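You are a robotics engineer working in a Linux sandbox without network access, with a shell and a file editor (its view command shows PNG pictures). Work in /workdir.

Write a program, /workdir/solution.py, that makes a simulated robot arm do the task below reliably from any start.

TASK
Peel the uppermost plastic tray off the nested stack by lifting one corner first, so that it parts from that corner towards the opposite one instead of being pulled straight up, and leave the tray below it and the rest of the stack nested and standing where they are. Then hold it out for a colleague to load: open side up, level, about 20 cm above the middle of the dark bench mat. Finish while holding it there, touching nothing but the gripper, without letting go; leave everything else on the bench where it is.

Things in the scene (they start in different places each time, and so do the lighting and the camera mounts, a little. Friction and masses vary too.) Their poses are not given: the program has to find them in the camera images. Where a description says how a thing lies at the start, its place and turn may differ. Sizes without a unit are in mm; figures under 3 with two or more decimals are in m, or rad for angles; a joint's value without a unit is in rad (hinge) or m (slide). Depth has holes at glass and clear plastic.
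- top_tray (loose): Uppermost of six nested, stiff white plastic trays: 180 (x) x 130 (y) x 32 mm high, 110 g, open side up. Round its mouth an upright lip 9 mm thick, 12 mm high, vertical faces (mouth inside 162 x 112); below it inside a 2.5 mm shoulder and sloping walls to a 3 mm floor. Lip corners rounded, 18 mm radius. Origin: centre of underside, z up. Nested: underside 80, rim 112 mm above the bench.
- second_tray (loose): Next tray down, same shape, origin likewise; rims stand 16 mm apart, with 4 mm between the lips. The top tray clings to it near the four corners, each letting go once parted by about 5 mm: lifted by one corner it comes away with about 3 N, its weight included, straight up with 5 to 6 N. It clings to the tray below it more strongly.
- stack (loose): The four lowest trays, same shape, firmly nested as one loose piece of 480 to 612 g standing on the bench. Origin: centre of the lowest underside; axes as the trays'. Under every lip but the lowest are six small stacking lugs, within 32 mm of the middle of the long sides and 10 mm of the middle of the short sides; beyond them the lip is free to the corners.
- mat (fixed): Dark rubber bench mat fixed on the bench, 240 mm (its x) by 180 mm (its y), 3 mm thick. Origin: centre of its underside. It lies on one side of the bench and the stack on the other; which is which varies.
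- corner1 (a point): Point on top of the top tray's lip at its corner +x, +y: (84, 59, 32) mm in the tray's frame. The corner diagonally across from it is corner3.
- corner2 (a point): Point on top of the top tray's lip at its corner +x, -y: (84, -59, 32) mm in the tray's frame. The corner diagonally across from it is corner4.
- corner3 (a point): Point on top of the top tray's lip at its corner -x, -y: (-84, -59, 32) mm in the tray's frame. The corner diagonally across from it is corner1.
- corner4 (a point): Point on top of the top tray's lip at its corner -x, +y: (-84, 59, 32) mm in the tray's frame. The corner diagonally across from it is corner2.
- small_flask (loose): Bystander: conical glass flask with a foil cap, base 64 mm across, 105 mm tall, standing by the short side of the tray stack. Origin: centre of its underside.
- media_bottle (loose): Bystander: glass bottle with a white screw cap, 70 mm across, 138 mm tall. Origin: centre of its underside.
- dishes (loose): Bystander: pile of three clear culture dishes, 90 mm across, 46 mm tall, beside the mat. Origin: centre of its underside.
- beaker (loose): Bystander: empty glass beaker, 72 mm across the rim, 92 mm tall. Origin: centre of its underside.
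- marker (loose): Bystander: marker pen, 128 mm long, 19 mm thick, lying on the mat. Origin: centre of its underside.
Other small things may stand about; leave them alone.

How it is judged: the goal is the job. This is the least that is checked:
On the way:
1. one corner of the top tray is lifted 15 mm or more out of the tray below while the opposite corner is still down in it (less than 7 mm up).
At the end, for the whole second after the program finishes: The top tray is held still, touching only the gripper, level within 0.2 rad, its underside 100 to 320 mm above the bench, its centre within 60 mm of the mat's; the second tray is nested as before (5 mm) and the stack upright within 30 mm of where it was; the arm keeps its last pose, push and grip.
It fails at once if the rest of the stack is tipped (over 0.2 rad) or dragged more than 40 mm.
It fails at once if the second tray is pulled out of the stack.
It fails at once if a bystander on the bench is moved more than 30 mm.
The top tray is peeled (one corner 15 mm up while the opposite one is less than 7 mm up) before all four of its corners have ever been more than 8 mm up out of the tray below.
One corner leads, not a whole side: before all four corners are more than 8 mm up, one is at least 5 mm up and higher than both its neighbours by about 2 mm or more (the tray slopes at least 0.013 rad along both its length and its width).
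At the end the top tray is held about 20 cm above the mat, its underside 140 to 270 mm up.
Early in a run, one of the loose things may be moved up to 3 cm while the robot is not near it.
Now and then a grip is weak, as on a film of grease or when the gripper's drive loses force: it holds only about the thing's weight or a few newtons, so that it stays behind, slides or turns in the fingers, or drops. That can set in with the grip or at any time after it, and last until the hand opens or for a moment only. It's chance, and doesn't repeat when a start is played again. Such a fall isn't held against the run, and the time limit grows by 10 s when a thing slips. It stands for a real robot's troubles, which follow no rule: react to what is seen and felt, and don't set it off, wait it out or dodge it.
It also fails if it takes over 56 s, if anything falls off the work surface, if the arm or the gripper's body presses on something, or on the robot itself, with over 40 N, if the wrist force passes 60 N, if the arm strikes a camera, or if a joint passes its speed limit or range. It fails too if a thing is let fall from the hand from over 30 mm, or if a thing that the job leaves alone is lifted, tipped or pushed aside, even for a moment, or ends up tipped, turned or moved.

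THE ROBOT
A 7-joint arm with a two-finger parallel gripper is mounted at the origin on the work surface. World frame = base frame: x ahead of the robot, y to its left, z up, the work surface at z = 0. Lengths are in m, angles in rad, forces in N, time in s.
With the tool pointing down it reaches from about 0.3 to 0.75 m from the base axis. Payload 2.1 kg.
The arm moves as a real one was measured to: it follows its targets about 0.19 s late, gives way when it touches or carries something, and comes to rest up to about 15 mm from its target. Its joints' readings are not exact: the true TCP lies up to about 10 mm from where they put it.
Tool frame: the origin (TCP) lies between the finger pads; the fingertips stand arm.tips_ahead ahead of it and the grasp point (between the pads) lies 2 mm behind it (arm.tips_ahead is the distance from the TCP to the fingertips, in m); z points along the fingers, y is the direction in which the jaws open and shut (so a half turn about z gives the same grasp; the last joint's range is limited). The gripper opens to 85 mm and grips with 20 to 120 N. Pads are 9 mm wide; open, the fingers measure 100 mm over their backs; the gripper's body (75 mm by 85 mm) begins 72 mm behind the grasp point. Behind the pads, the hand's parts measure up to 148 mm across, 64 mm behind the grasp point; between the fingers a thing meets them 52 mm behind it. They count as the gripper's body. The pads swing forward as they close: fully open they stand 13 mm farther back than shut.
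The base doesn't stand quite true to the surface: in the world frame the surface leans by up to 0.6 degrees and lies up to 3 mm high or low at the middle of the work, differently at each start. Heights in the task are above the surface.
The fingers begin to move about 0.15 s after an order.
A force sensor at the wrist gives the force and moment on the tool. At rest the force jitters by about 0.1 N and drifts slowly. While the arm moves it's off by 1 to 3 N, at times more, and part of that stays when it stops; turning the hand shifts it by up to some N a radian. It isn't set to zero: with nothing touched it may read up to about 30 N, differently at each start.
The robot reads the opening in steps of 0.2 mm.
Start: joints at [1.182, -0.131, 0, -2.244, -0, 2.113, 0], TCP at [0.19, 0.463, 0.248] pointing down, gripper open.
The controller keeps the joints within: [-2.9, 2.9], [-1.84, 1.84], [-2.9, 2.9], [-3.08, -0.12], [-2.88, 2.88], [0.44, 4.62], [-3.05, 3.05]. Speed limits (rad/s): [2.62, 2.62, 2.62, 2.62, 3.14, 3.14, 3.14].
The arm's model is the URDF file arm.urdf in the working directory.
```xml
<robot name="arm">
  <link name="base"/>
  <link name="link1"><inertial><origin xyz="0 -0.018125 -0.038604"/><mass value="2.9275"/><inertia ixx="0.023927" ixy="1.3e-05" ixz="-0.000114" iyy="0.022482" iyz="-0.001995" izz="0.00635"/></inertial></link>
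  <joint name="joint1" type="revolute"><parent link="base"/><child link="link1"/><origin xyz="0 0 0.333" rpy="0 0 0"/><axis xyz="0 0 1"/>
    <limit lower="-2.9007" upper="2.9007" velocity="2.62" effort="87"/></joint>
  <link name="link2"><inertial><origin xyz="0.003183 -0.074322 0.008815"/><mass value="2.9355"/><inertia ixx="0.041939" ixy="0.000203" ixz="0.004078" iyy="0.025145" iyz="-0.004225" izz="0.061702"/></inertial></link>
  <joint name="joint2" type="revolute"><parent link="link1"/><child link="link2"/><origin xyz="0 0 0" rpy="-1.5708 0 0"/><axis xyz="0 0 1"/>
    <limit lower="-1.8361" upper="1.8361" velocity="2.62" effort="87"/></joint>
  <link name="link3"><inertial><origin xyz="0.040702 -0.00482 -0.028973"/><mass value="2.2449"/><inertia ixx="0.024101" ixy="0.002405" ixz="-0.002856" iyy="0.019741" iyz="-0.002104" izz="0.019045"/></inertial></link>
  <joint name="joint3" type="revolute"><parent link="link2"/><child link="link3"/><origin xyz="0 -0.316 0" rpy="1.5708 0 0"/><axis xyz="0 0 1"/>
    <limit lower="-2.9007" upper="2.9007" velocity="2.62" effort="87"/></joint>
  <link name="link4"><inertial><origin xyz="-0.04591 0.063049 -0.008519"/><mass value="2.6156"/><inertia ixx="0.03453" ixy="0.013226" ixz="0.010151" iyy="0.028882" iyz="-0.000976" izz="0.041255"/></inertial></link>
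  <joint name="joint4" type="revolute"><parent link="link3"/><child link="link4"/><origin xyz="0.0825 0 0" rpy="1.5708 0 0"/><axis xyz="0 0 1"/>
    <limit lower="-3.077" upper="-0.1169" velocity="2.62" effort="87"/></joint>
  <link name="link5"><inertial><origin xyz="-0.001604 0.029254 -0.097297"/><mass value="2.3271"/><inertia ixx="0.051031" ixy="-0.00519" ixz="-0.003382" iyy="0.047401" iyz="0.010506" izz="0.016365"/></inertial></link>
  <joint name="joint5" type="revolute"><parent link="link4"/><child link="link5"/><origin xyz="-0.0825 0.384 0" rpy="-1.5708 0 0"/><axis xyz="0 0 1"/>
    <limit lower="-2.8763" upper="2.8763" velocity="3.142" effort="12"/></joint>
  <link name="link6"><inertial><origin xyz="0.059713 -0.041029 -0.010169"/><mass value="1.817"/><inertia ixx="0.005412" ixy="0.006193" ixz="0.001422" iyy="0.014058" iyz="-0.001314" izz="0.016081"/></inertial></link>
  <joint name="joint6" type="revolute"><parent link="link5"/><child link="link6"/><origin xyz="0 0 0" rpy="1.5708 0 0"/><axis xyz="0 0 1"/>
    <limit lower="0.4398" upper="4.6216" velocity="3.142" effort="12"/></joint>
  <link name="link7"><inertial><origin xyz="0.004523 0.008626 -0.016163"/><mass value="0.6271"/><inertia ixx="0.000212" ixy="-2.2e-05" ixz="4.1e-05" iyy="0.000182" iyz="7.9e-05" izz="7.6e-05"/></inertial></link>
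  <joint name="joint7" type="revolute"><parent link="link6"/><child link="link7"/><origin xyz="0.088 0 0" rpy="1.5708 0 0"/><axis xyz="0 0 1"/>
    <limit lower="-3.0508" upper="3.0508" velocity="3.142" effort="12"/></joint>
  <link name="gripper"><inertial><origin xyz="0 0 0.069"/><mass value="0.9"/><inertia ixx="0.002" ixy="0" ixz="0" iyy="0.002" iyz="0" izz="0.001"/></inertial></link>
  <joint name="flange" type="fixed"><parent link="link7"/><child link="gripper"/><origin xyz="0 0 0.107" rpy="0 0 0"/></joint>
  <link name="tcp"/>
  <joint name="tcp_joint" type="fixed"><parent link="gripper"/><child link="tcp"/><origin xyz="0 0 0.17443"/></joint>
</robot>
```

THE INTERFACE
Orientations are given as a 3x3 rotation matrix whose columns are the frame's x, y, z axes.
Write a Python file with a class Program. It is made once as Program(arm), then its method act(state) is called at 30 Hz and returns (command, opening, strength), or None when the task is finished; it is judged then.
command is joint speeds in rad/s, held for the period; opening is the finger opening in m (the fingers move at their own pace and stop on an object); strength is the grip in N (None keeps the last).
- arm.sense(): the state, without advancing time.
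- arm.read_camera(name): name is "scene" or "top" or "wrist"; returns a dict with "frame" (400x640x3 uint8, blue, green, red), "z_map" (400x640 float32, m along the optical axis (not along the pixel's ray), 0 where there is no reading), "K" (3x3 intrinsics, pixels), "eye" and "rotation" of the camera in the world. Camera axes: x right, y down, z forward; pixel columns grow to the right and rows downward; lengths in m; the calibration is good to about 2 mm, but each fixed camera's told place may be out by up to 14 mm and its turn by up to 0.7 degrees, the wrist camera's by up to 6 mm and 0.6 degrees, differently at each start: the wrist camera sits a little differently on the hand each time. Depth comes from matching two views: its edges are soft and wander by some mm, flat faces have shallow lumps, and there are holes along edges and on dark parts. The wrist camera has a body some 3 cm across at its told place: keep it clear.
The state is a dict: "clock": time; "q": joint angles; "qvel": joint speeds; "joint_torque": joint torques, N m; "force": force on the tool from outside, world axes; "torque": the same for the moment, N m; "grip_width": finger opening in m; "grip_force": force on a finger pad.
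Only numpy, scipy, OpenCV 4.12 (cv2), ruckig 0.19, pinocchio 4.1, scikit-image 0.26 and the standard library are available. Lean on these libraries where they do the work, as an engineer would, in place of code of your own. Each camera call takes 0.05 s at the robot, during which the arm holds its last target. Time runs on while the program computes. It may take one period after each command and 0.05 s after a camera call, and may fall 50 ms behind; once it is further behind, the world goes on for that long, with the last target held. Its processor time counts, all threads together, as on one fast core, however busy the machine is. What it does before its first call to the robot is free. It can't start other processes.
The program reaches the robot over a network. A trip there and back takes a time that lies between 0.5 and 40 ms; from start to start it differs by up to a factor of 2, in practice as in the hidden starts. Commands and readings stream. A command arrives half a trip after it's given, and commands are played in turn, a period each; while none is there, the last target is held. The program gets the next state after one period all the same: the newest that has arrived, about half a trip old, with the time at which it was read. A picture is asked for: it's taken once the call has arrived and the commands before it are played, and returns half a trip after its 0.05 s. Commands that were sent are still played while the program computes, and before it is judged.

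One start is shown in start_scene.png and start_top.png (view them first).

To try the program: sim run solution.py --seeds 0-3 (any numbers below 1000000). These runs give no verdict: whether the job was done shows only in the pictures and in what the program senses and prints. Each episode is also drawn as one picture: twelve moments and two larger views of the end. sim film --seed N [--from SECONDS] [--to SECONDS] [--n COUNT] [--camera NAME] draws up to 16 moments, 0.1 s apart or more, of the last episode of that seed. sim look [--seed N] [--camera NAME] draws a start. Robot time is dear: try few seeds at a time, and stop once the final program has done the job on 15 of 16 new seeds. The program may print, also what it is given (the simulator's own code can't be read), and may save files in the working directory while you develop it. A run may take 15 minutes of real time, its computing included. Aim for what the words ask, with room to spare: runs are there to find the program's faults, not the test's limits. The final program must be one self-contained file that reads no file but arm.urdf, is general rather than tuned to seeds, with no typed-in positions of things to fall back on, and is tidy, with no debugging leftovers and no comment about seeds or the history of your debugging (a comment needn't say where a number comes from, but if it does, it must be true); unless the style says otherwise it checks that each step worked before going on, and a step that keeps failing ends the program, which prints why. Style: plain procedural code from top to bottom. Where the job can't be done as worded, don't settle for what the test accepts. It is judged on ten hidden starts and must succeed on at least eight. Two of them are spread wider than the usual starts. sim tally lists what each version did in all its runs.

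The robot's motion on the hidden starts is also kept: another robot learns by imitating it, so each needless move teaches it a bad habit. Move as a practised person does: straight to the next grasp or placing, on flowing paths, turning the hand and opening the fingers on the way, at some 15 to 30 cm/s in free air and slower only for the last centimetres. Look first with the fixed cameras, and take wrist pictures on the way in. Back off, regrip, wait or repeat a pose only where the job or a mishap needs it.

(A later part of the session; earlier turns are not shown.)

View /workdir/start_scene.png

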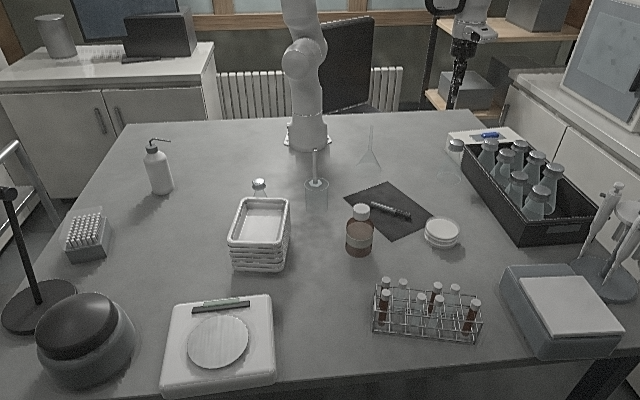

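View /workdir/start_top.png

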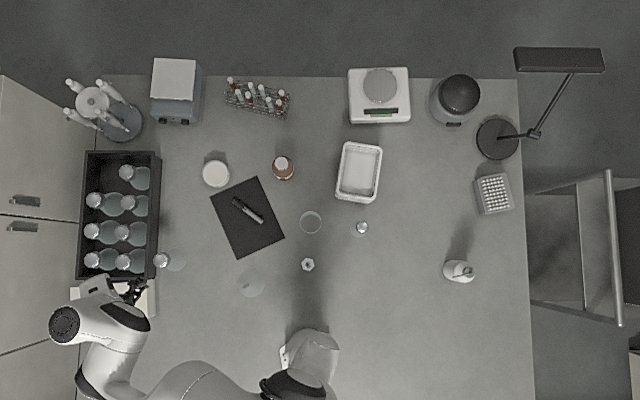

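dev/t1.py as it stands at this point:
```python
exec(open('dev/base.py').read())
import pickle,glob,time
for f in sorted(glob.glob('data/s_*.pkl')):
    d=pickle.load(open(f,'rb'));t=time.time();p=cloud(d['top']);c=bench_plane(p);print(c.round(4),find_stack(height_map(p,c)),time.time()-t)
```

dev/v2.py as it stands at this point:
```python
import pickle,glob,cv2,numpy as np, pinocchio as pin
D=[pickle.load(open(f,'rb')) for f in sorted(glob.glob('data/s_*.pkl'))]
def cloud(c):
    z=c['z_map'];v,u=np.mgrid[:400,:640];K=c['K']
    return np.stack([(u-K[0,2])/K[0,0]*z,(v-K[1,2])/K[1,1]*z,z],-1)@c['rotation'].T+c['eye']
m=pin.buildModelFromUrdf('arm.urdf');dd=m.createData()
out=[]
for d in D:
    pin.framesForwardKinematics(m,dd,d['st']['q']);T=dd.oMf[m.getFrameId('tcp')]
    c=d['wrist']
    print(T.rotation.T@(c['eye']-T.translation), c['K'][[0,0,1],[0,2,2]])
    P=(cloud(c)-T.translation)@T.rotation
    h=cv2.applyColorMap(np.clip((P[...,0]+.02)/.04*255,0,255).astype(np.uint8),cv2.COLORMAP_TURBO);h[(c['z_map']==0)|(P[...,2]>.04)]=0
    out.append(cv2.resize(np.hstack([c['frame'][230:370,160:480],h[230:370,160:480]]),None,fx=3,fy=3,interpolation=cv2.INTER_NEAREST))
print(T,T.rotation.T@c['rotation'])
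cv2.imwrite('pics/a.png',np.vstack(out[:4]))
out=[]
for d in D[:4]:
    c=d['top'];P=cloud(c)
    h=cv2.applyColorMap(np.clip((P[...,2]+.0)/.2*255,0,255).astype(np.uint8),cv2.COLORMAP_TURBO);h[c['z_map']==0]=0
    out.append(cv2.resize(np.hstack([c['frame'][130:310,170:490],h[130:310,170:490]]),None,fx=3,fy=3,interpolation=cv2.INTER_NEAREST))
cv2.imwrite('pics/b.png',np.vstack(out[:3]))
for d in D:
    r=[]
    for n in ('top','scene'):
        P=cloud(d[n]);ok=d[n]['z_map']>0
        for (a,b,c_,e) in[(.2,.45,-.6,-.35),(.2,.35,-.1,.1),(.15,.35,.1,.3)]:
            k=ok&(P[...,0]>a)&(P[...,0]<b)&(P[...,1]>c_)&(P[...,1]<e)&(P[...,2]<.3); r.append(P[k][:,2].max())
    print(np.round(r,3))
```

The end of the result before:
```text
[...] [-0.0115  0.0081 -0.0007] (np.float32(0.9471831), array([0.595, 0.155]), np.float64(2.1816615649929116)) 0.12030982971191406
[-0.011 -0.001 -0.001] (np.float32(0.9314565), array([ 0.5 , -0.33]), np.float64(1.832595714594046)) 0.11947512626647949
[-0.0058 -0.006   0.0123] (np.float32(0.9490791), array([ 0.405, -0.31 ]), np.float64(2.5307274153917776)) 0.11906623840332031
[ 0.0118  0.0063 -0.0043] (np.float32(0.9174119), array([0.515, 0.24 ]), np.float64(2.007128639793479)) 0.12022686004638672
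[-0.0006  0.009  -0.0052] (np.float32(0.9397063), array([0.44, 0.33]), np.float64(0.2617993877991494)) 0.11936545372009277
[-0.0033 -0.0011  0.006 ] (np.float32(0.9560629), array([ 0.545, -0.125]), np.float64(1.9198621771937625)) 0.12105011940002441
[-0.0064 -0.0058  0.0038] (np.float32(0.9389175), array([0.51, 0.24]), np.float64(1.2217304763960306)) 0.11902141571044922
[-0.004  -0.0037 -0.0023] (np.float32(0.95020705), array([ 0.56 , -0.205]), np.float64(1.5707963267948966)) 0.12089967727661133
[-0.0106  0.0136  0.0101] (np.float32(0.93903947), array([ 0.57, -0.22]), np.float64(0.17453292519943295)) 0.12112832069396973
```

```bash
cd /workdir; sim run dev/probe.py --seeds 2-3; ls data pics; cat > dev/v3.py <<'E'
exec(open('dev/base.py').read())
import pickle,glob
for n,f in enumerate(sorted(glob.glob('data/p_*.pkl'))):
    shots,log,xy,yaw=pickle.load(open(f,'rb'));out=[]
    for s in shots[1:]:
        c=s[0];z=c['z_map'];v,u=np.mgrid[:400,:640];K=c['K']
        P=np.stack([(u-K[0,2])/K[0,0]*z,(v-K[1,2])/K[1,1]*z,z],-1)@c['rotation'].T+c['eye']
        h=cv2.applyColorMap(np.clip((P[...,2]-.07)/.06*255,0,255).astype(np.uint8),cv2.COLORMAP_TURBO);h[z==0]=0
        out.append(np.hstack([c['frame'],h]))
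    print(c.keys())
    cv2.imwrite(f'pics/p{n}.png',np.vstack(out))
    for q,s in log[::5]: print(round(s['clock'],2),(fk(q).translation*1000).round(0),((fk(s['q']).translation-fk(q).translation)*1000).round(1),((s['q']-q)*1000).round(0),s['force'].round(1),s['torque'].round(2))
E
python3 dev/v3.py | head -60
```

View /workdir/pics/p0.png

```text
seed 2: ran (10.42 s, 0.09 s of it while the program computed)
  peaks (forces smoothed over 0.04 s; joint_speed as a share of its limit): {'wrist_N': 1.97, 'joint_speed': 0.36}
  printed:
    0.9408508 [ 0.55  -0.305] 0.5235987755982988
    [-0.   0.5 -2.7] [ 0.013  -0.0096 -0.0124 -0.0231  0.      0.0256  0.0055] 0.034946
    [ 1.5 -0.2 -2.4] [ 0.013   0.0178 -0.0124  0.0227  0.     -0.0193  0.0055] 0.034946
    [ 1.  -0.1 -0.9] [ 0.013   0.0135 -0.0124  0.0207  0.     -0.0207  0.0055] 0.034946
    [ 0.8 -0.1  0.1] [ 0.013   0.011  -0.0124  0.02    0.     -0.0219  0.0055] 0.034946
seed 3: ran (10.37 s, 0.09 s of it while the program computed)
  peaks (forces smoothed over 0.04 s; joint_speed as a share of its limit): {'wrist_N': 0.9, 'joint_speed': 0.12}
  printed:
    0.94233024 [0.46  0.245] 1.832595714594046
    [ 2.9  4.7 -7.7] [ 0.0101  0.0176 -0.0067 -0.0025  0.      0.0253  0.0182] 0.034946
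    [-0.8  1.6 -1.2] [ 0.0101  0.0143 -0.0067  0.0168  0.     -0.0188  0.0182] 0.034946
    [-0.9  1.5 -0.1] [ 0.0101  0.0107 -0.0067  0.0161  0.     -0.0203  0.0182] 0.034946
    [-0.9  1.5  0.6] [ 0.0101  0.0083 -0.0067  0.0159  0.     -0.0217  0.0182] 0.034946
seed 2 drawn, picture: /workdir/pics/film_14_2.png
seed 3 drawn, picture: /workdir/pics/film_14_3.png
2 run
data:
p_459.pkl
p_550.pkl
s_1799187820123.pkl
s_1799187836937.pkl
s_1799187836947.pkl
s_1799187837028.pkl
s_1799187837980.pkl
s_1799187841352.pkl
s_1799187841583.pkl
s_1799187841617.pkl
s_1799187842805.pkl
s_1799187845545.pkl
s_1799187845743.pkl
s_1799187845793.pkl

pics:
a.png
all_scene.png
all_top.png
b.png
film_14_2.png
film_14_3.png
h.png
look_1.png
look_2.png
look_3.png
dict_keys(['frame', 'z_map', 'K', 'eye', 'rotation'])
0.23 [190. 463. 248.] [-0. -0. -0.] [ 0.  0. -0. -0. -0.  0.  0.] [ 2.6 -0.1  0.2] [ 0.01 -0.04 -0.01]
0.4 [190. 463. 248.] [-0.6  0.3 -0.1] [ 1.  0. -0. -0. -0.  0.  1.] [ 2.5 -0.1  0. ] [ 0.01 -0.04 -0.02]
0.57 [193. 461. 249.] [-3.3  1.5 -0.5] [ 8.  1. -0. -1. -0.  1.  6.] [2.4 0.  0.1] [-0.   -0.03 -0.02]
0.73 [199. 459. 249.] [-8.   3.6 -1.4] [20.  2. -2. -1. -0.  4. 16.] [2.3 0.2 0.1] [ 0.   -0.01 -0.01]
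0.9 [210. 454. 251.] [-12.8   6.2  -2.9] [31.  4. -3. -3. -0.  7. 32.] [ 2.3  0.7 -0.1] [ 0.01 -0.01 -0.02]
1.07 [223. 447. 253.] [-16.9   9.   -5.1] [41.  8. -3. -5. -0. 13. 43.] [ 2.3  0.4 -0.3] [ 0.01 -0.01 -0.02]
1.23 [241. 437. 256.] [-19.9  11.9  -7.7] [50. 12. -4. -8.  0. 19. 50.] [1.9 0.4 0.3] [ 0.01 -0.02 -0.02]
1.4 [260. 425. 259.] [-21.4  15.5  -9.9] [57. 16. -4. -9. -0. 27. 54.] [ 2.4 -0.1 -0.2] [ 0.   -0.01 -0.01]
1.57 [281. 411. 262.] [-21.4  19.3 -11.4] [62. 21. -5. -8.  0. 34. 58.] [ 2.2 -0.6  0.3] [ 0.02 -0.02 -0.02]
1.73 [301. 395. 266.] [-20.6  21.6 -12. ] [64. 24. -6. -7.  0. 35. 59.] [ 3.5 -0.5  0.8] [ 0.01 -0.04 -0.01]
1.9 [321. 378. 269.] [-18.8  22.6 -11.9] [64. 25. -6. -6.  0. 35. 58.] [ 2.5 -0.6 -0.8] [ 0.   -0.04 -0.01]
2.07 [339. 362. 273.] [-16.3  22.4 -11.5] [60. 24. -6. -5.  0. 34. 56.] [ 1.5 -0.1  0.6] [-0.01 -0.05 -0.01]
2.23 [353. 346. 275.] [-13.1  21.1 -11. ] [55. 23. -7. -5.  0. 33. 52.] [ 2.9 -0.4  0.5] [-0.01 -0.05 -0.02]
2.4 [365. 333. 278.] [ -9.7  18.8 -10.4] [47. 22. -7. -4.  0. 32. 46.] [ 2.4 -0.4  1.4] [-0.02 -0.04 -0.02]
2.57 [374. 322. 280.] [-6.2 15.7 -9.8] [38. 21. -7. -4.  0. 30. 39.] [ 2.1 -0.2 -0.1] [-0.02 -0.05 -0.02]
2.78 [380. 315. 281.] [-1.4 10.3 -8.7] [24. 20. -7. -3.  0. 28. 29.] [ 2.6 -0.6  0. ] [-0.03 -0.05 -0.02]
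2.95 [383. 311. 282.] [-0.5  9.1 -8.5] [21. 19. -7. -3.  0. 27. 26.] [ 2.3 -0.  -0.3] [-0.01 -0.03 -0.02]
3.12 [384. 309. 282.] [ 1.5  6.5 -8. ] [15. 18. -7. -3.  0. 26. 22.] [ 2.3  0.1 -0. ] [-0.02 -0.05 -0.02]
3.28 [384. 309. 282.] [ 2.8  4.8 -7.7] [10. 18. -7. -3.  0. 25. 19.] [ 2.6 -0.2  0.1] [-0.03 -0.04 -0.02]
3.45 [384. 309. 282.] [ 2.9  4.7 -7.7] [10. 18. -7. -3.  0. 25. 18.] [ 2.4 -0.2  0.1] [-0.02 -0.04 -0.01]
3.62 [384. 309. 282.] [ 2.9  4.7 -7.7] [10. 18. -7. -3.  0. 25. 18.] [ 2.4  0.  -0.1] [-0.02 -0.02 -0.02]
3.78 [384. 309. 282.] [ 2.9  4.7 -7.7] [10. 18. -7. -3.  0. 25. 18.] [ 2.2 -0.1  0.2] [-0.01 -0.03 -0.03]
3.95 [384. 309. 282.] [ 2.9  4.7 -7.7] [10. 18. -7. -3.  0. 25. 18.] [ 2.6 -0.1 -0. ] [-0.01 -0.02 -0.02]
4.17 [384. 309. 282.] [ 2.9  4.6 -7.4] [10. 17. -7. -2.  0. 24. 18.] [ 2.4 -0.1  0.1] [-0.01 -0.03 -0.01]
4.34 [385. 310. 273.] [2.4 4.3 1.6] [10.  9. -7. 12.  0.  2. 18.] [2.3 0.  0.1] [-0.01 -0.03 -0.01]
4.51 [385. 310. 252.] [ 1.4  3.4 21.3] [ 10. -12.  -7.  43.   0. -53.  18.] [2.6 0.2 1. ] [ 0.01 -0.06 -0.01]
4.67 [385. 310. 231.] [ 0.   2.3 29.1] [ 10. -22.  -7.  55.   0. -82.  18.] [2.6 0.1 1.1] [ 0.   -0.03 -0.02]
4.84 [384. 309. 222.] [-0.4  2.  15.2] [ 10.  -7.  -7.  36.   0. -54.  18.] [ 2.3  0.5 -1.4] [ 0.   -0.06 -0.01]
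5.01 [384. 309. 222.] [-1.2  1.3  0.7] [ 10.  11.  -7.  18.   0. -24.  18.] [ 2.6 -0.2 -0.7] [-0.   -0.05 -0.02]
5.17 [384. 309. 222.] [-1.   1.5 -1.2] [ 10.  14.  -7.  17.   0. -20.  18.] [ 2.6 -0.2  0.1] [ 0.02 -0.06 -0.02]
5.34 [384. 309. 222.] [-0.8  1.6 -1.2] [ 10.  14.  -7.  17.   0. -19.  18.] [ 2.5 -0.   0. ] [ 0.01 -0.05 -0.01]
5.51 [384. 309. 222.] [-0.8  1.6 -1.2] [ 10.  14.  -7.  17.   0. -19.  18.] [ 2.6 -0.2  0.1] [-0.   -0.06 -0.02]
5.67 [384. 309. 222.] [-0.8  1.6 -1.2] [ 10.  14.  -7.  17.   0. -19.  18.] [ 2.9 -0.2  0.1] [ 0.01 -0.06 -0.02]
5.89 [384. 309. 221.] [-0.9  1.6  0.3] [ 10.  12.  -7.  19.   0. -23.  18.] [2.6 0.1 0. ] [ 0.02 -0.05 -0.03]
6.06 [385. 309. 211.] [-0.9  1.6  9.9] [ 10.  -1.  -7.  30.   0. -46.  18.] [ 2.4 -0.2  0.6] [ 0.02 -0.06 -0.01]
6.22 [385. 309. 196.] [-0.6  1.8 20.2] [ 10. -18.  -7.  38.   0. -67.  18.] [ 2.  -0.   0.6] [ 0.02 -0.05 -0.01]
6.39 [384. 309. 185.] [-0.7  1.7 17.6] [ 10. -18.  -7.  32.   0. -59.  18.] [ 2.6  0.3 -0.2] [ 0.   -0.05 -0.02]
6.56 [384. 309. 182.] [-1.2  1.3  5.8] [ 10.  -0.  -7.  20.   0. -33.  18.] [ 2.4  0.  -0.2] [ 0.01 -0.04 -0.02]
6.72 [384. 309. 182.] [-1.2  1.3 -0. ] [ 10.  10.  -7.  16.   0. -22.  18.] [ 2.8  0.2 -0.2] [ 0.01 -0.05 -0.01]
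6.89 [384. 309. 182.] [-1.   1.4 -0.2] [ 10.  11.  -7.  16.   0. -21.  18.] [ 2.6 -0.2  0.2] [ 0.02 -0.06 -0.02]
7.06 [384. 309. 182.] [-0.9  1.5 -0.1] [ 10.  11.  -7.  16.   0. -20.  18.] [ 2.5 -0.1  0.3] [ 0.01 -0.05 -0.02]
7.22 [384. 309. 182.] [-0.9  1.5 -0.1] [ 10.  11.  -7.  16.   0. -20.  18.] [2.5 0.1 0.3] [ 0.01 -0.05 -0.02]
7.45 [384. 309. 182.] [-0.9  1.5 -0.1] [ 10.  11.  -7.  16.   0. -20.  18.] [2.5 0.  0.3] [ 0.01 -0.05 -0.01]
7.62 [384. 309. 179.] [-1.   1.5  2.5] [ 10.   6.  -7.  19.   0. -27.  18.] [ 2.4 -0.1  0.3] [ 0.01 -0.05 -0.01]
7.78 [384. 309. 171.] [-0.7  1.6 10.1] [ 10.  -6.  -7.  25.   0. -44.  18.] [ 2.4 -0.3  0.5] [ 0.01 -0.05 -0.02]
7.95 [384. 309. 162.] [-0.6  1.7 14. ] [ 10. -15.  -7.  26.   0. -52.  18.] [2.2 0.  0.8] [-0.   -0.04 -0.02]
8.12 [384. 309. 157.] [-0.9  1.5  9.3] [ 10.  -8.  -7.  21.   0. -40.  18.] [ 2.7 -0.6  0.4] [-0.   -0.05 -0.01]
8.28 [384. 309. 157.] [-1.1  1.3  2.3] [ 10.   4.  -7.  16.   0. -26.  18.] [2.4 0.1 0.1] [-0.   -0.03 -0.02]
8.45 [384. 309. 157.] [-1.   1.4  0.6] [ 10.   8.  -7.  16.   0. -22.  18.] [ 2.5 -0.1  0. ] [ 0.   -0.05 -0.02]
8.62 [384. 309. 157.] [-0.9  1.5  0.6] [ 10.   8.  -7.  16.   0. -22.  18.] [2.3 0.1 0. ] [ 0.01 -0.05 -0.02]
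8.78 [384. 309. 157.] [-0.9  1.5  0.6] [ 10.   8.  -7.  16.   0. -22.  18.] [ 2.5 -0.   0.3] [ 0.02 -0.06 -0.02]
8.95 [384. 309. 157.] [-0.9  1.5  0.6] [ 10.   8.  -7.  16.   0. -22.  18.] [ 2.3 -0.2  0.3] [ 0.   -0.04 -0.01]
dict_keys(['frame', 'z_map', 'K', 'eye', 'rotation'])
0.23 [190. 463. 248.] [-0. -0. -0.] [ 0. -0. -0. -0.  0. -0. -0.] [-0.3 -2.  -7.8] [ 0.07  0.11 -0.03]
0.4 [192. 462. 248.] [-2.   0.4 -0.1] [ 4. -1. -0. -1.  0.  0.  0.] [-0.1 -2.  -7.9] [ 0.07  0.1  -0.04]
0.57 [201. 460. 249.] [-10.7   2.2  -0.8] [23. -5. -1. -8.  0.  3.  1.] [-0.5 -1.7 -7.9] [ 0.08  0.13 -0.03]
0.73 [222. 455. 250.] [-24.9   4.8  -2.2] [ 51. -15.  -3. -23.   0.   8.   4.] [-0.9 -2.  -7.8] [ 0.1   0.15 -0.04]
0.9 [255. 444. 253.] [-40.7   8.8  -4. ] [ 82. -30.  -3. -44.   0.  16.   8.] [-0.6 -2.4 -7.4] [ 0.09  0.17 -0.03]
1.07 [301. 425. 256.] [-55.   17.9  -4.7] [113. -43.  -4. -63.   0.  27.  13.] [-1.  -2.3 -7.1] [ 0.11  0.17 -0.04]
Exception ignored on flushing sys.stdout:
BrokenPipeError: [Errno 32] Broken pipe
```

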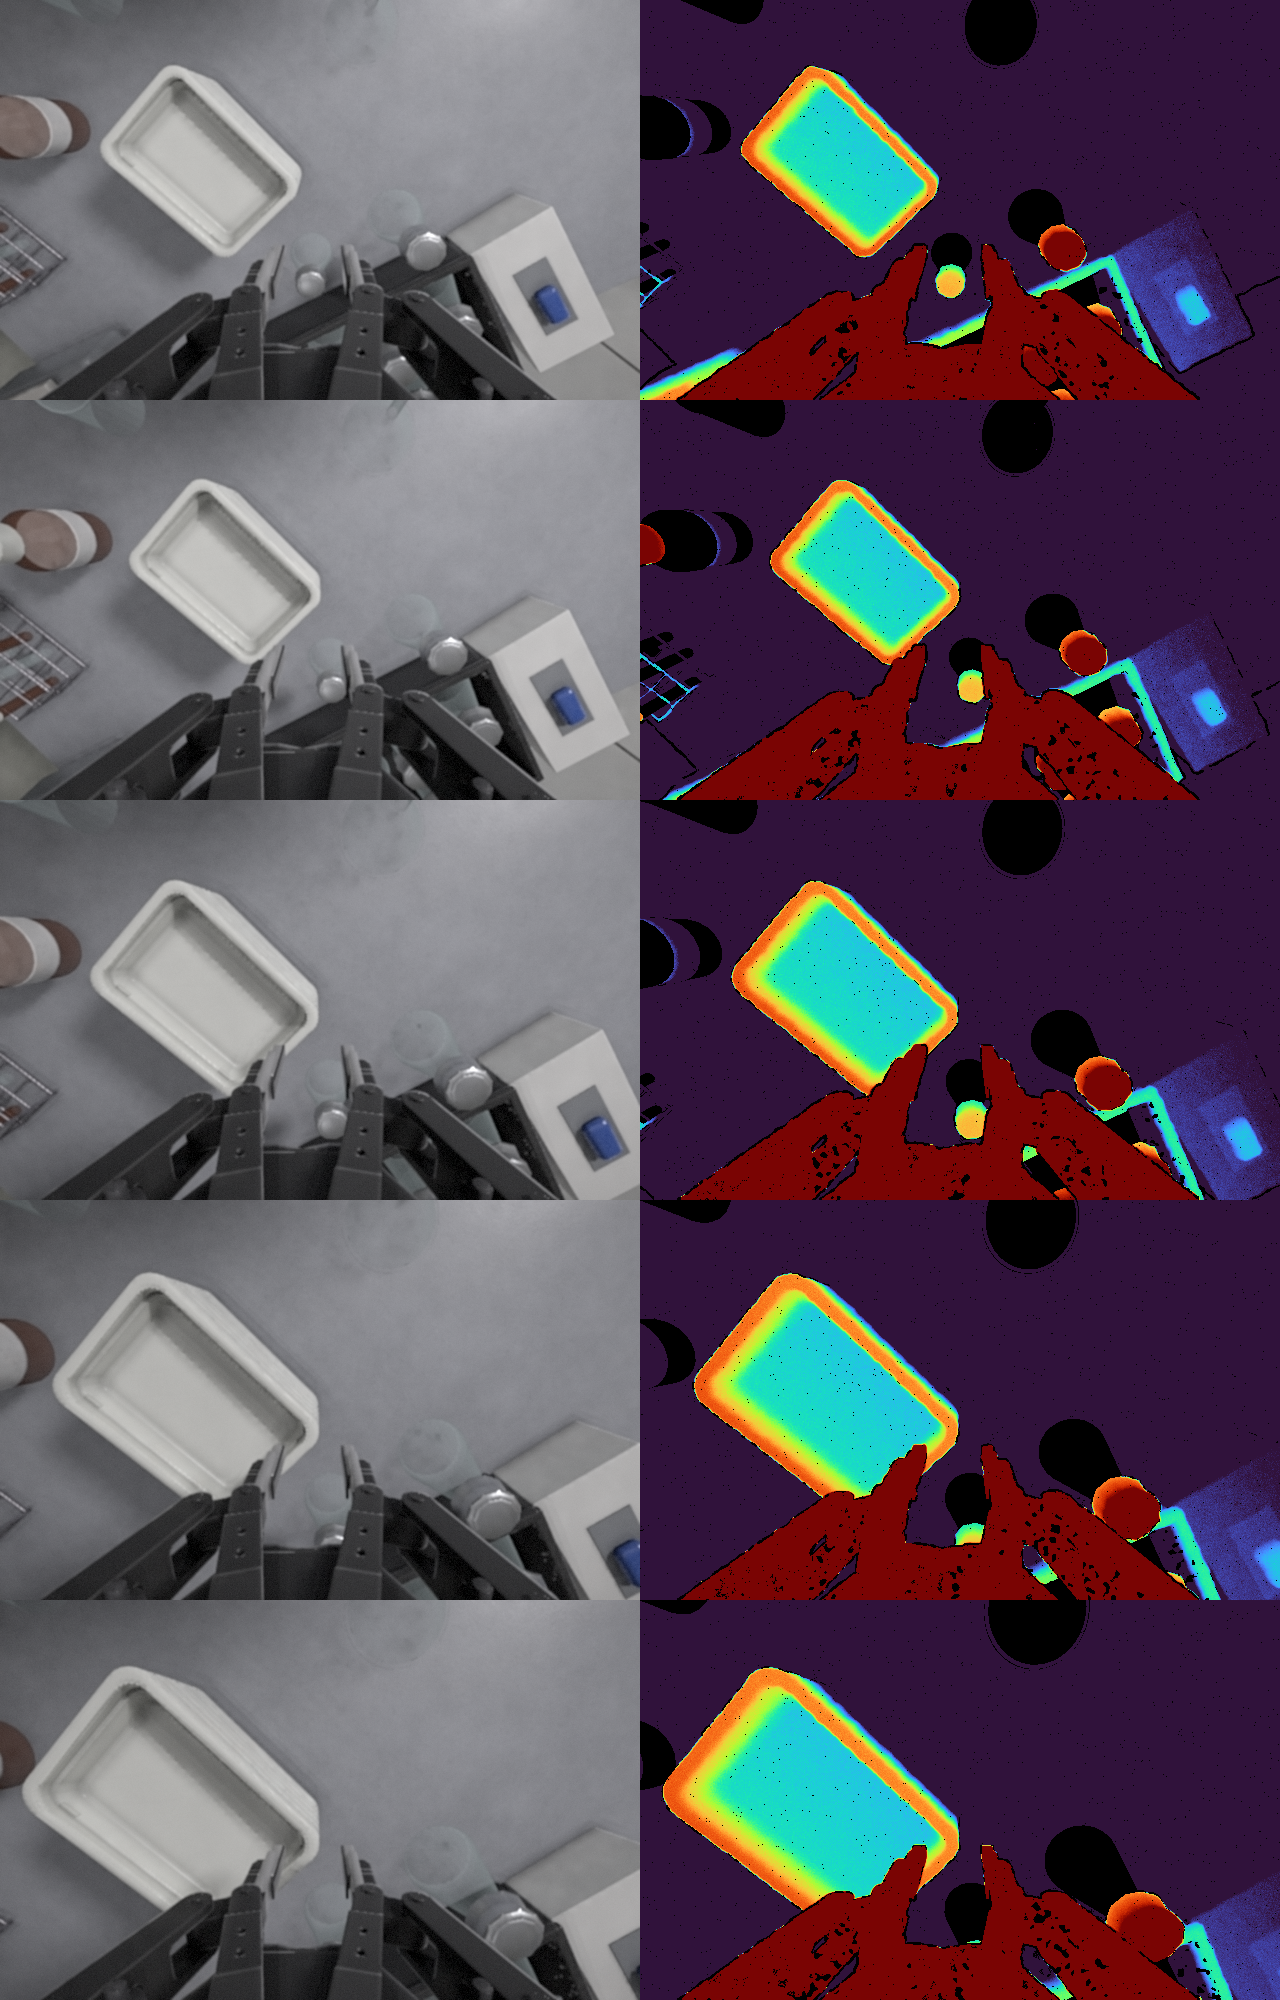

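```bash
cd /workdir; python3 -c "import matplotlib; print('mpl')"; cat > dev/id.py <<'E'
exec(open('dev/base.py').read())
import pickle,glob
np.set_printoptions(precision=2,suppress=True,linewidth=200)
A=[];b=[]
for f in sorted(glob.glob('data/p_*.pkl')):
    shots,log,xy,yaw=pickle.load(open(f,'rb'))
    for i in range(2,len(log)-1):
        s=log[i][1];q=s['q'];e=log[i-1][0]-q;v=s['qvel']
        J=pin.computeFrameJacobian(MODEL,DATA,q,MODEL.getFrameId('gripper'),pin.LOCAL_WORLD_ALIGNED)
        K=np.diag([40,30,50,25,35,25,10.])+J.T@np.diag([400]*3+[15]*3)@J
        K2=np.diag([40,30,50,25,35,25,10.])+J.T@np.diag([750]*3+[15]*3)@J
        D=np.diag([4,6,5,5,3,2,1.])+J.T@np.diag([37]*3+[2]*3)@J
        g=pin.computeGeneralizedGravity(MODEL,DATA,q)
        if i%8==0 and i<200: print(i,v,K@e-D@v,K2@e-D@v,s['joint_torque']-g)
E
python3 dev/id.py
cat > dev/prof.py <<'E'
exec(open('dev/base.py').read())
import pickle,glob
from scipy.optimize import least_squares
out=[]
for f in sorted(glob.glob('data/p_*.pkl')):
    shots,log,xy,yaw=pickle.load(open(f,'rb'));row=[]
    for s in shots[1:]:
        p=cloud(s[0]);R=rot([0,0,yaw]);l=(p-np.r_[xy,0])@R
        k=(outline(l[:,:2])<.02)&(l[:,2]>.06)&(l[:,2]<.128);l=l[k]
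        fl=l[outline(l[:,:2])<-.04];c=np.linalg.lstsq(np.c_[fl[:,:2],np.ones(len(fl))],fl[:,2],rcond=None)[0]
        h=l[:,2]-l[:,:2]@c[:2]-c[2]+.003
        top=l[h>.029,:2]
        r=least_squares(lambda x:outline((top-x[:2])@rot([0,0,x[2]])[:2,:2])+.0045,[0,0,0]).x
        print(c.round(4),r.round(4))
        d=outline((l[:,:2]-r[:2])@rot([0,0,r[2]])[:2,:2])
        im=np.zeros((500,600),np.float32);u=((d+.05)*1e4).astype(int);v=((.04-h)*1e4).astype(int);k=(u>=0)&(u<600)&(v>=0)&(v<500)
        np.add.at(im,(v[k],u[k]),120);im[::100]=60;im[:,::100]=60;im[80]=90
        row.append(im.clip(0,255).astype(np.uint8))
    out.append(np.hstack(row[::2]))
cv2.imwrite('pics/a.png',np.vstack(out))
E
python3 dev/prof.py
```

View /workdir/pics/a.png

```text
8 [-0. -0. -0. -0.  0. -0.  0.] [-0.38 -0.04 -0.25  0.04 -0.03 -0.   -0.02] [-0.65 -0.08 -0.52  0.07 -0.05  0.   -0.02] [-0.04 -0.25  0.07 -0.08 -0.02 -0.05  0.01]
16 [-0.05  0.   -0.01 -0.    0.   -0.    0.  ] [-1.53 -0.42 -0.86  0.33 -0.16 -0.03 -0.26] [-2.92 -0.68 -2.27  0.54 -0.29  0.01 -0.26] [-0.68 -0.54 -0.22  0.09 -0.1  -0.08 -0.24]
24 [-0.14  0.   -0.   -0.   -0.   -0.   -0.09] [-2.16 -1.05 -1.28  0.81 -0.26 -0.14 -0.47] [-4.77 -1.8  -3.93  1.42 -0.5  -0.04 -0.47] [-0.72 -1.14 -0.27  0.57 -0.2  -0.15 -0.43]
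32 [-0.23  0.   -0.    0.01 -0.   -0.   -0.17] [-2.48 -2.   -1.44  1.42 -0.28 -0.33 -0.49] [-5.98 -3.46 -4.99  2.6  -0.6  -0.13 -0.49] [-0.56 -2.01 -0.15  1.12 -0.2  -0.37 -0.4 ]
40 [-0.29 -0.01 -0.    0.03 -0.   -0.03 -0.21] [-2.65 -2.52 -1.5   1.33 -0.29 -0.67 -0.5 ] [-6.74 -4.52 -5.65  2.77 -0.67 -0.47 -0.5 ] [-0.41 -2.56 -0.02  1.03 -0.21 -0.68 -0.43]
48 [-0.32 -0.03 -0.    0.03  0.   -0.05 -0.23] [-2.52 -2.48 -1.37  1.24 -0.3  -0.67 -0.5 ] [-6.73 -4.64 -5.64  2.71 -0.7  -0.49 -0.5 ] [-0.22 -2.47  0.18  0.95 -0.2  -0.68 -0.42]
56 [-0.3  -0.03 -0.    0.02 -0.   -0.05 -0.22] [-2.16 -2.35 -1.05  1.14 -0.28 -0.68 -0.49] [-6.   -4.42 -4.96  2.53 -0.66 -0.52 -0.49] [-0.1  -2.42  0.31  0.89 -0.17 -0.67 -0.42]
64 [-0.25 -0.03 -0.    0.02  0.   -0.04 -0.18] [-1.65 -2.33 -0.66  1.15 -0.25 -0.66 -0.47] [-4.73 -4.29 -3.8   2.44 -0.57 -0.52 -0.47] [-0.01 -2.44  0.39  0.9  -0.19 -0.66 -0.38]
72 [-0.15 -0.02 -0.    0.01 -0.   -0.03 -0.11] [-0.1  -2.17  0.51  1.04 -0.14 -0.61 -0.42] [-1.45 -3.87 -0.86  2.13 -0.28 -0.51 -0.42] [ 0.11 -2.44  0.58  0.89 -0.13 -0.66 -0.38]
80 [-0.07 -0.01 -0.    0.    0.   -0.01 -0.05] [-0.86 -2.21 -0.04  1.1  -0.2  -0.62 -0.43] [-1.97 -3.85 -1.18  2.15 -0.32 -0.53 -0.43] [-0.37 -2.49  0.28  0.94 -0.16 -0.67 -0.39]
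88 [-0.02 -0.    0.    0.   -0.   -0.01 -0.02] [-0.38 -2.16  0.31  1.07 -0.14 -0.61 -0.41] [-0.79 -3.7  -0.1   2.04 -0.19 -0.53 -0.41] [-0.2  -2.47  0.43  0.92 -0.15 -0.68 -0.4 ]
96 [-0.  0. -0.  0.  0. -0.  0.] [-0.49 -2.19  0.25  1.06 -0.16 -0.62 -0.41] [-0.77 -3.7  -0.04  2.02 -0.19 -0.54 -0.41] [-0.36 -2.5   0.38  0.96 -0.15 -0.67 -0.41]
104 [ 0.  0.  0.  0.  0. -0. -0.] [-0.52 -2.17  0.2   1.06 -0.15 -0.62 -0.4 ] [-0.81 -3.69 -0.09  2.02 -0.18 -0.54 -0.4 ] [-0.39 -2.5   0.35  0.95 -0.14 -0.65 -0.4 ]
112 [ 0.  0.  0.  0. -0.  0. -0.] [-0.52 -2.17  0.21  1.05 -0.14 -0.63 -0.4 ] [-0.8  -3.69 -0.08  2.01 -0.17 -0.55 -0.4 ] [-0.36 -2.49  0.36  0.94 -0.12 -0.67 -0.41]
120 [-0.  0. -0. -0.  0. -0.  0.] [-0.48 -0.74  0.26 -0.3  -0.16 -0.41 -0.41] [-0.76 -1.14 -0.03 -0.35 -0.19 -0.51 -0.41] [-0.36 -1.7   0.36  0.17 -0.15 -0.55 -0.39]
128 [ 0.    0.07  0.   -0.15  0.    0.19  0.  ] [-0.54  3.22  0.19 -3.52 -0.16  0.81 -0.4 ] [-0.82  7.47 -0.1  -7.65 -0.19  0.   -0.4 ] [-0.42  1.52  0.33 -2.29 -0.11  0.52 -0.4 ]
136 [-0.    0.14 -0.   -0.15  0.    0.24 -0.  ] [-0.48 -1.    0.25 -0.09 -0.16  0.78 -0.41] [-0.77  0.87 -0.04 -2.09 -0.19  0.34 -0.41] [-0.39 -1.69  0.35  0.07 -0.17  0.65 -0.4 ]
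144 [ 0.   -0.   -0.    0.   -0.    0.01 -0.  ] [-0.52 -0.96  0.21 -0.32 -0.15  0.61 -0.4 ] [-0.81 -1.26 -0.08 -0.4  -0.18  0.54 -0.4 ] [-0.42 -1.31  0.35 -0.45 -0.16  0.6  -0.39]
152 [ 0. -0. -0.  0. -0.  0.  0.] [-0.51 -0.96  0.23 -0.33 -0.15  0.6  -0.4 ] [-0.8  -1.25 -0.06 -0.43 -0.17  0.52 -0.4 ] [-0.38 -1.3   0.34 -0.47 -0.16  0.59 -0.4 ]
160 [-0.  0. -0. -0. -0.  0.  0.] [-0.45 -1.    0.31 -0.29 -0.16  0.62 -0.42] [-0.74 -1.28  0.02 -0.4  -0.18  0.53 -0.42] [-0.37 -1.27  0.35 -0.46 -0.14  0.57 -0.38]
168 [-0.    0.   -0.    0.   -0.    0.01 -0.  ] [-0.48  0.07  0.26 -1.23 -0.16  0.69 -0.41] [-0.77  0.53 -0.04 -1.99 -0.18  0.48 -0.41] [-0.42 -0.67  0.35 -1.   -0.16  0.6  -0.42]
176 [ 0.    0.08 -0.   -0.11  0.    0.21 -0.  ] [-0.52  2.19  0.22 -2.41 -0.16  0.74 -0.4 ] [-0.81  5.31 -0.07 -5.42 -0.18  0.12 -0.4 ] [-0.37  0.93  0.34 -1.74 -0.18  0.54 -0.39]
184 [-0.    0.12  0.   -0.08 -0.    0.16  0.  ] [-0.5  -0.67  0.23 -0.31 -0.16  0.75 -0.41] [-0.79  0.7  -0.06 -1.74 -0.18  0.43 -0.41] [-0.39 -1.21  0.36 -0.36 -0.19  0.64 -0.39]
192 [-0. -0.  0.  0.  0.  0. -0.] [-0.52 -0.55  0.21 -0.51 -0.16  0.63 -0.4 ] [-0.81 -0.61 -0.08 -0.76 -0.18  0.53 -0.4 ] [-0.39 -0.86  0.36 -0.66 -0.16  0.6  -0.42]
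8 [ 0.   -0.   -0.01  0.   -0.    0.    0.  ] [-1.29  0.09 -0.86  0.19 -0.02  0.    0.1 ] [-2.08  0.06 -1.65  0.31 -0.09  0.05  0.1 ] [-0.67 -0.24 -0.39  0.02 -0.01 -0.02  0.04]
16 [-0.17  0.   -0.    0.    0.   -0.   -0.  ] [-4.07  0.23 -2.82  1.54 -0.14  0.15  0.2 ] [-7.86  0.02 -6.67  2.4  -0.49  0.44  0.2 ] [-1.65 -0.09 -1.17  1.08 -0.09  0.08  0.01]
24 [-0.43  0.08 -0.01  0.12  0.   -0.   -0.  ] [-6.32  0.59 -4.38  1.94 -0.3  -0.21  0.11] [-13.73   0.27 -11.89   3.67  -0.98   0.41   0.11] [-1.75  0.12 -1.31  1.13 -0.24 -0.3  -0.23]
32 [-0.68  0.16 -0.01  0.23 -0.   -0.05 -0.04] [-8.39  0.44 -5.83  2.09 -0.44 -0.6   0.05] [-19.54   0.02 -17.11   4.28  -1.45   0.19   0.05] [-1.72 -0.23 -1.3   0.96 -0.37 -0.69 -0.44]
40 [-0.87  0.21 -0.01  0.31  0.   -0.1  -0.07] [-9.63  0.26 -6.67  2.02 -0.53 -0.66  0.14] [-23.84  -0.22 -20.97   4.42  -1.84   0.22   0.14] [-1.39 -0.54 -1.03  0.7  -0.36 -0.74 -0.43]
48 [-0.95  0.24 -0.01  0.34  0.   -0.11 -0.07] [-9.79  0.02 -6.65  1.85 -0.58 -0.71  0.16] [-25.71  -0.47 -22.51   4.16  -2.09   0.16   0.16] [-0.88 -0.82 -0.53  0.54 -0.34 -0.77 -0.48]
56 [-0.92  0.23 -0.01  0.33 -0.   -0.11 -0.06] [-8.65 -0.17 -5.63  1.69 -0.55 -0.73  0.1 ] [-24.31  -0.69 -20.99   3.73  -2.08   0.05   0.1 ] [-0.24 -0.97  0.16  0.57 -0.25 -0.77 -0.45]
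64 [-0.77  0.18 -0.    0.28 -0.   -0.1  -0.04] [-6.33 -0.17 -3.77  1.49 -0.44 -0.72 -0.01] [-19.44  -0.69 -16.4    3.18  -1.76  -0.07  -0.01] [ 0.4  -0.89  0.79  0.69 -0.18 -0.76 -0.42]
72 [-0.47  0.12 -0.    0.18 -0.   -0.06 -0.03] [ 2.09 -0.32  2.74  0.9   0.04 -0.7  -0.47] [-2.26 -0.81 -1.37  1.93 -0.4  -0.32 -0.47] [ 1.91 -0.69  2.22  0.76  0.   -0.69 -0.44]
80 [-0.2   0.06 -0.    0.09 -0.   -0.04 -0.  ] [-2.83 -0.05 -1.    1.24 -0.16 -0.64 -0.06] [-7.02 -0.55 -4.94  2.15 -0.6  -0.31 -0.06] [-1.22 -0.33  0.09  1.01 -0.08 -0.65 -0.18]
88 [-0.09  0.03 -0.    0.04  0.   -0.01  0.  ] [ 0.28 -0.12  1.39  1.04  0.01 -0.64 -0.25] [-0.41 -0.58  0.75  1.71 -0.06 -0.43 -0.25] [ 0.22 -0.33  1.3   0.97  0.04 -0.66 -0.25]
96 [ 0.    0.    0.01  0.01 -0.   -0.    0.  ] [-0.69 -0.15  0.47  1.08 -0.01 -0.63 -0.12] [-0.73 -0.67  0.43  1.7  -0.02 -0.45 -0.12] [-0.93 -0.29  0.33  1.08 -0.01 -0.63 -0.12]
104 [ 0. -0. -0.  0. -0.  0.  0.] [-0.67 -0.06  0.5   1.04 -0.01 -0.64 -0.12] [-0.87 -0.56  0.31  1.64 -0.03 -0.46 -0.12] [-0.94 -0.23  0.3   1.06 -0.03 -0.66 -0.12]
112 [-0.  0. -0. -0. -0.  0. -0.] [-0.66 -0.13  0.5   1.1  -0.01 -0.62 -0.12] [-0.86 -0.63  0.31  1.69 -0.03 -0.45 -0.12] [-0.94 -0.21  0.33  1.05  0.02 -0.63 -0.12]
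120 [-0.    0.01  0.   -0.   -0.    0.    0.  ] [-0.66  1.31  0.5  -0.18 -0.01 -0.42 -0.13] [-0.86  2.15  0.31 -0.58 -0.03 -0.43 -0.13] [-0.95  0.3   0.32  0.54  0.   -0.54 -0.12]
128 [-0.    0.13  0.   -0.06  0.    0.14 -0.  ] [-0.69  3.74  0.48 -3.65 -0.01  0.79 -0.12] [-0.91  9.33  0.29 -7.71 -0.03  0.09 -0.12] [-0.98  1.55  0.3  -2.06  0.    0.58 -0.14]
136 [-0.    0.12 -0.   -0.13 -0.    0.22  0.  ] [-0.68 -1.43  0.49 -0.14  0.    0.78 -0.12] [-0.91  0.79  0.29 -2.08 -0.02  0.34 -0.12] [-0.99 -1.98  0.27  0.18  0.01  0.67 -0.12]
144 [ 0.   -0.    0.   -0.   -0.    0.02 -0.  ] [-0.74 -1.39  0.43 -0.29  0.    0.58 -0.11] [-0.96 -2.03  0.22 -0.17 -0.02  0.52 -0.11] [-0.98 -1.54  0.28 -0.31 -0.    0.59 -0.1 ]
152 [ 0.  0.  0. -0.  0.  0.  0.] [-0.74 -1.49  0.42 -0.23 -0.01  0.62 -0.12] [-0.97 -2.1   0.21 -0.14 -0.03  0.54 -0.12] [-0.97 -1.56  0.28 -0.27  0.02  0.59 -0.12]
160 [ 0. -0.  0.  0.  0. -0. -0.] [-0.73 -1.43  0.45 -0.26 -0.    0.61 -0.12] [-0.95 -2.05  0.24 -0.17 -0.02  0.53 -0.12] [-0.97 -1.56  0.29 -0.25 -0.01  0.58 -0.13]
168 [-0.  0. -0. -0. -0.  0. -0.] [-0.66 -0.25  0.5  -1.15  0.    0.68 -0.12] [-0.89  0.07  0.3  -1.73 -0.02  0.48 -0.12] [-1.02 -0.97  0.3  -0.74 -0.01  0.62 -0.08]
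176 [ 0.    0.05  0.   -0.11  0.    0.17  0.  ] [-0.72  2.74  0.46 -2.71 -0.01  0.7  -0.12] [-0.94  6.65  0.27 -5.8  -0.03  0.06 -0.12] [-0.98  1.28  0.28 -1.69  0.01  0.53 -0.11]
184 [-0.    0.09  0.   -0.08  0.    0.15 -0.  ] [-0.68 -0.8   0.48 -0.39  0.    0.73 -0.11] [-0.89  0.91  0.29 -1.87 -0.01  0.39 -0.11] [-0.99 -1.25  0.29 -0.24  0.01  0.65 -0.11]
192 [-0.   -0.    0.    0.    0.    0.01  0.  ] [-0.72 -0.82  0.44 -0.52 -0.01  0.6  -0.12] [-0.93 -1.07  0.24 -0.63 -0.02  0.51 -0.12] [-0.98 -0.97  0.29 -0.48 -0.    0.61 -0.1 ]
[-0.0056 -0.034   0.088 ] [ 0.0061 -0.0045 -0.027 ]
[-0.0058 -0.0353  0.0877] [ 0.0056 -0.005  -0.0254]
[-0.0042 -0.0337  0.0877] [ 0.0066 -0.0039 -0.0218]
[-0.0048 -0.0326  0.0875] [ 0.0073 -0.003  -0.0202]
[-0.0043 -0.0329  0.0875] [ 0.0075 -0.0026 -0.0224]
[ 0.0109 -0.0133  0.0846] [-0.009  -0.0028  0.0035]
[ 0.0068 -0.0133  0.084 ] [-0.0096 -0.0058  0.0005]
[ 0.0083 -0.0113  0.0838] [-0.0093 -0.0051  0.0028]
[ 0.0076 -0.0098  0.0836] [-0.0091 -0.0046  0.0039]
[ 0.0081 -0.0113  0.0835] [-0.0086 -0.0042  0.0051]
Traceback (most recent call last):
  File "<string>", line 1, in <module>
    import matplotlib; print('mpl')
    ^^^^^^^^^^^^^^^^^
ModuleNotFoundError: No module named 'matplotlib'
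```

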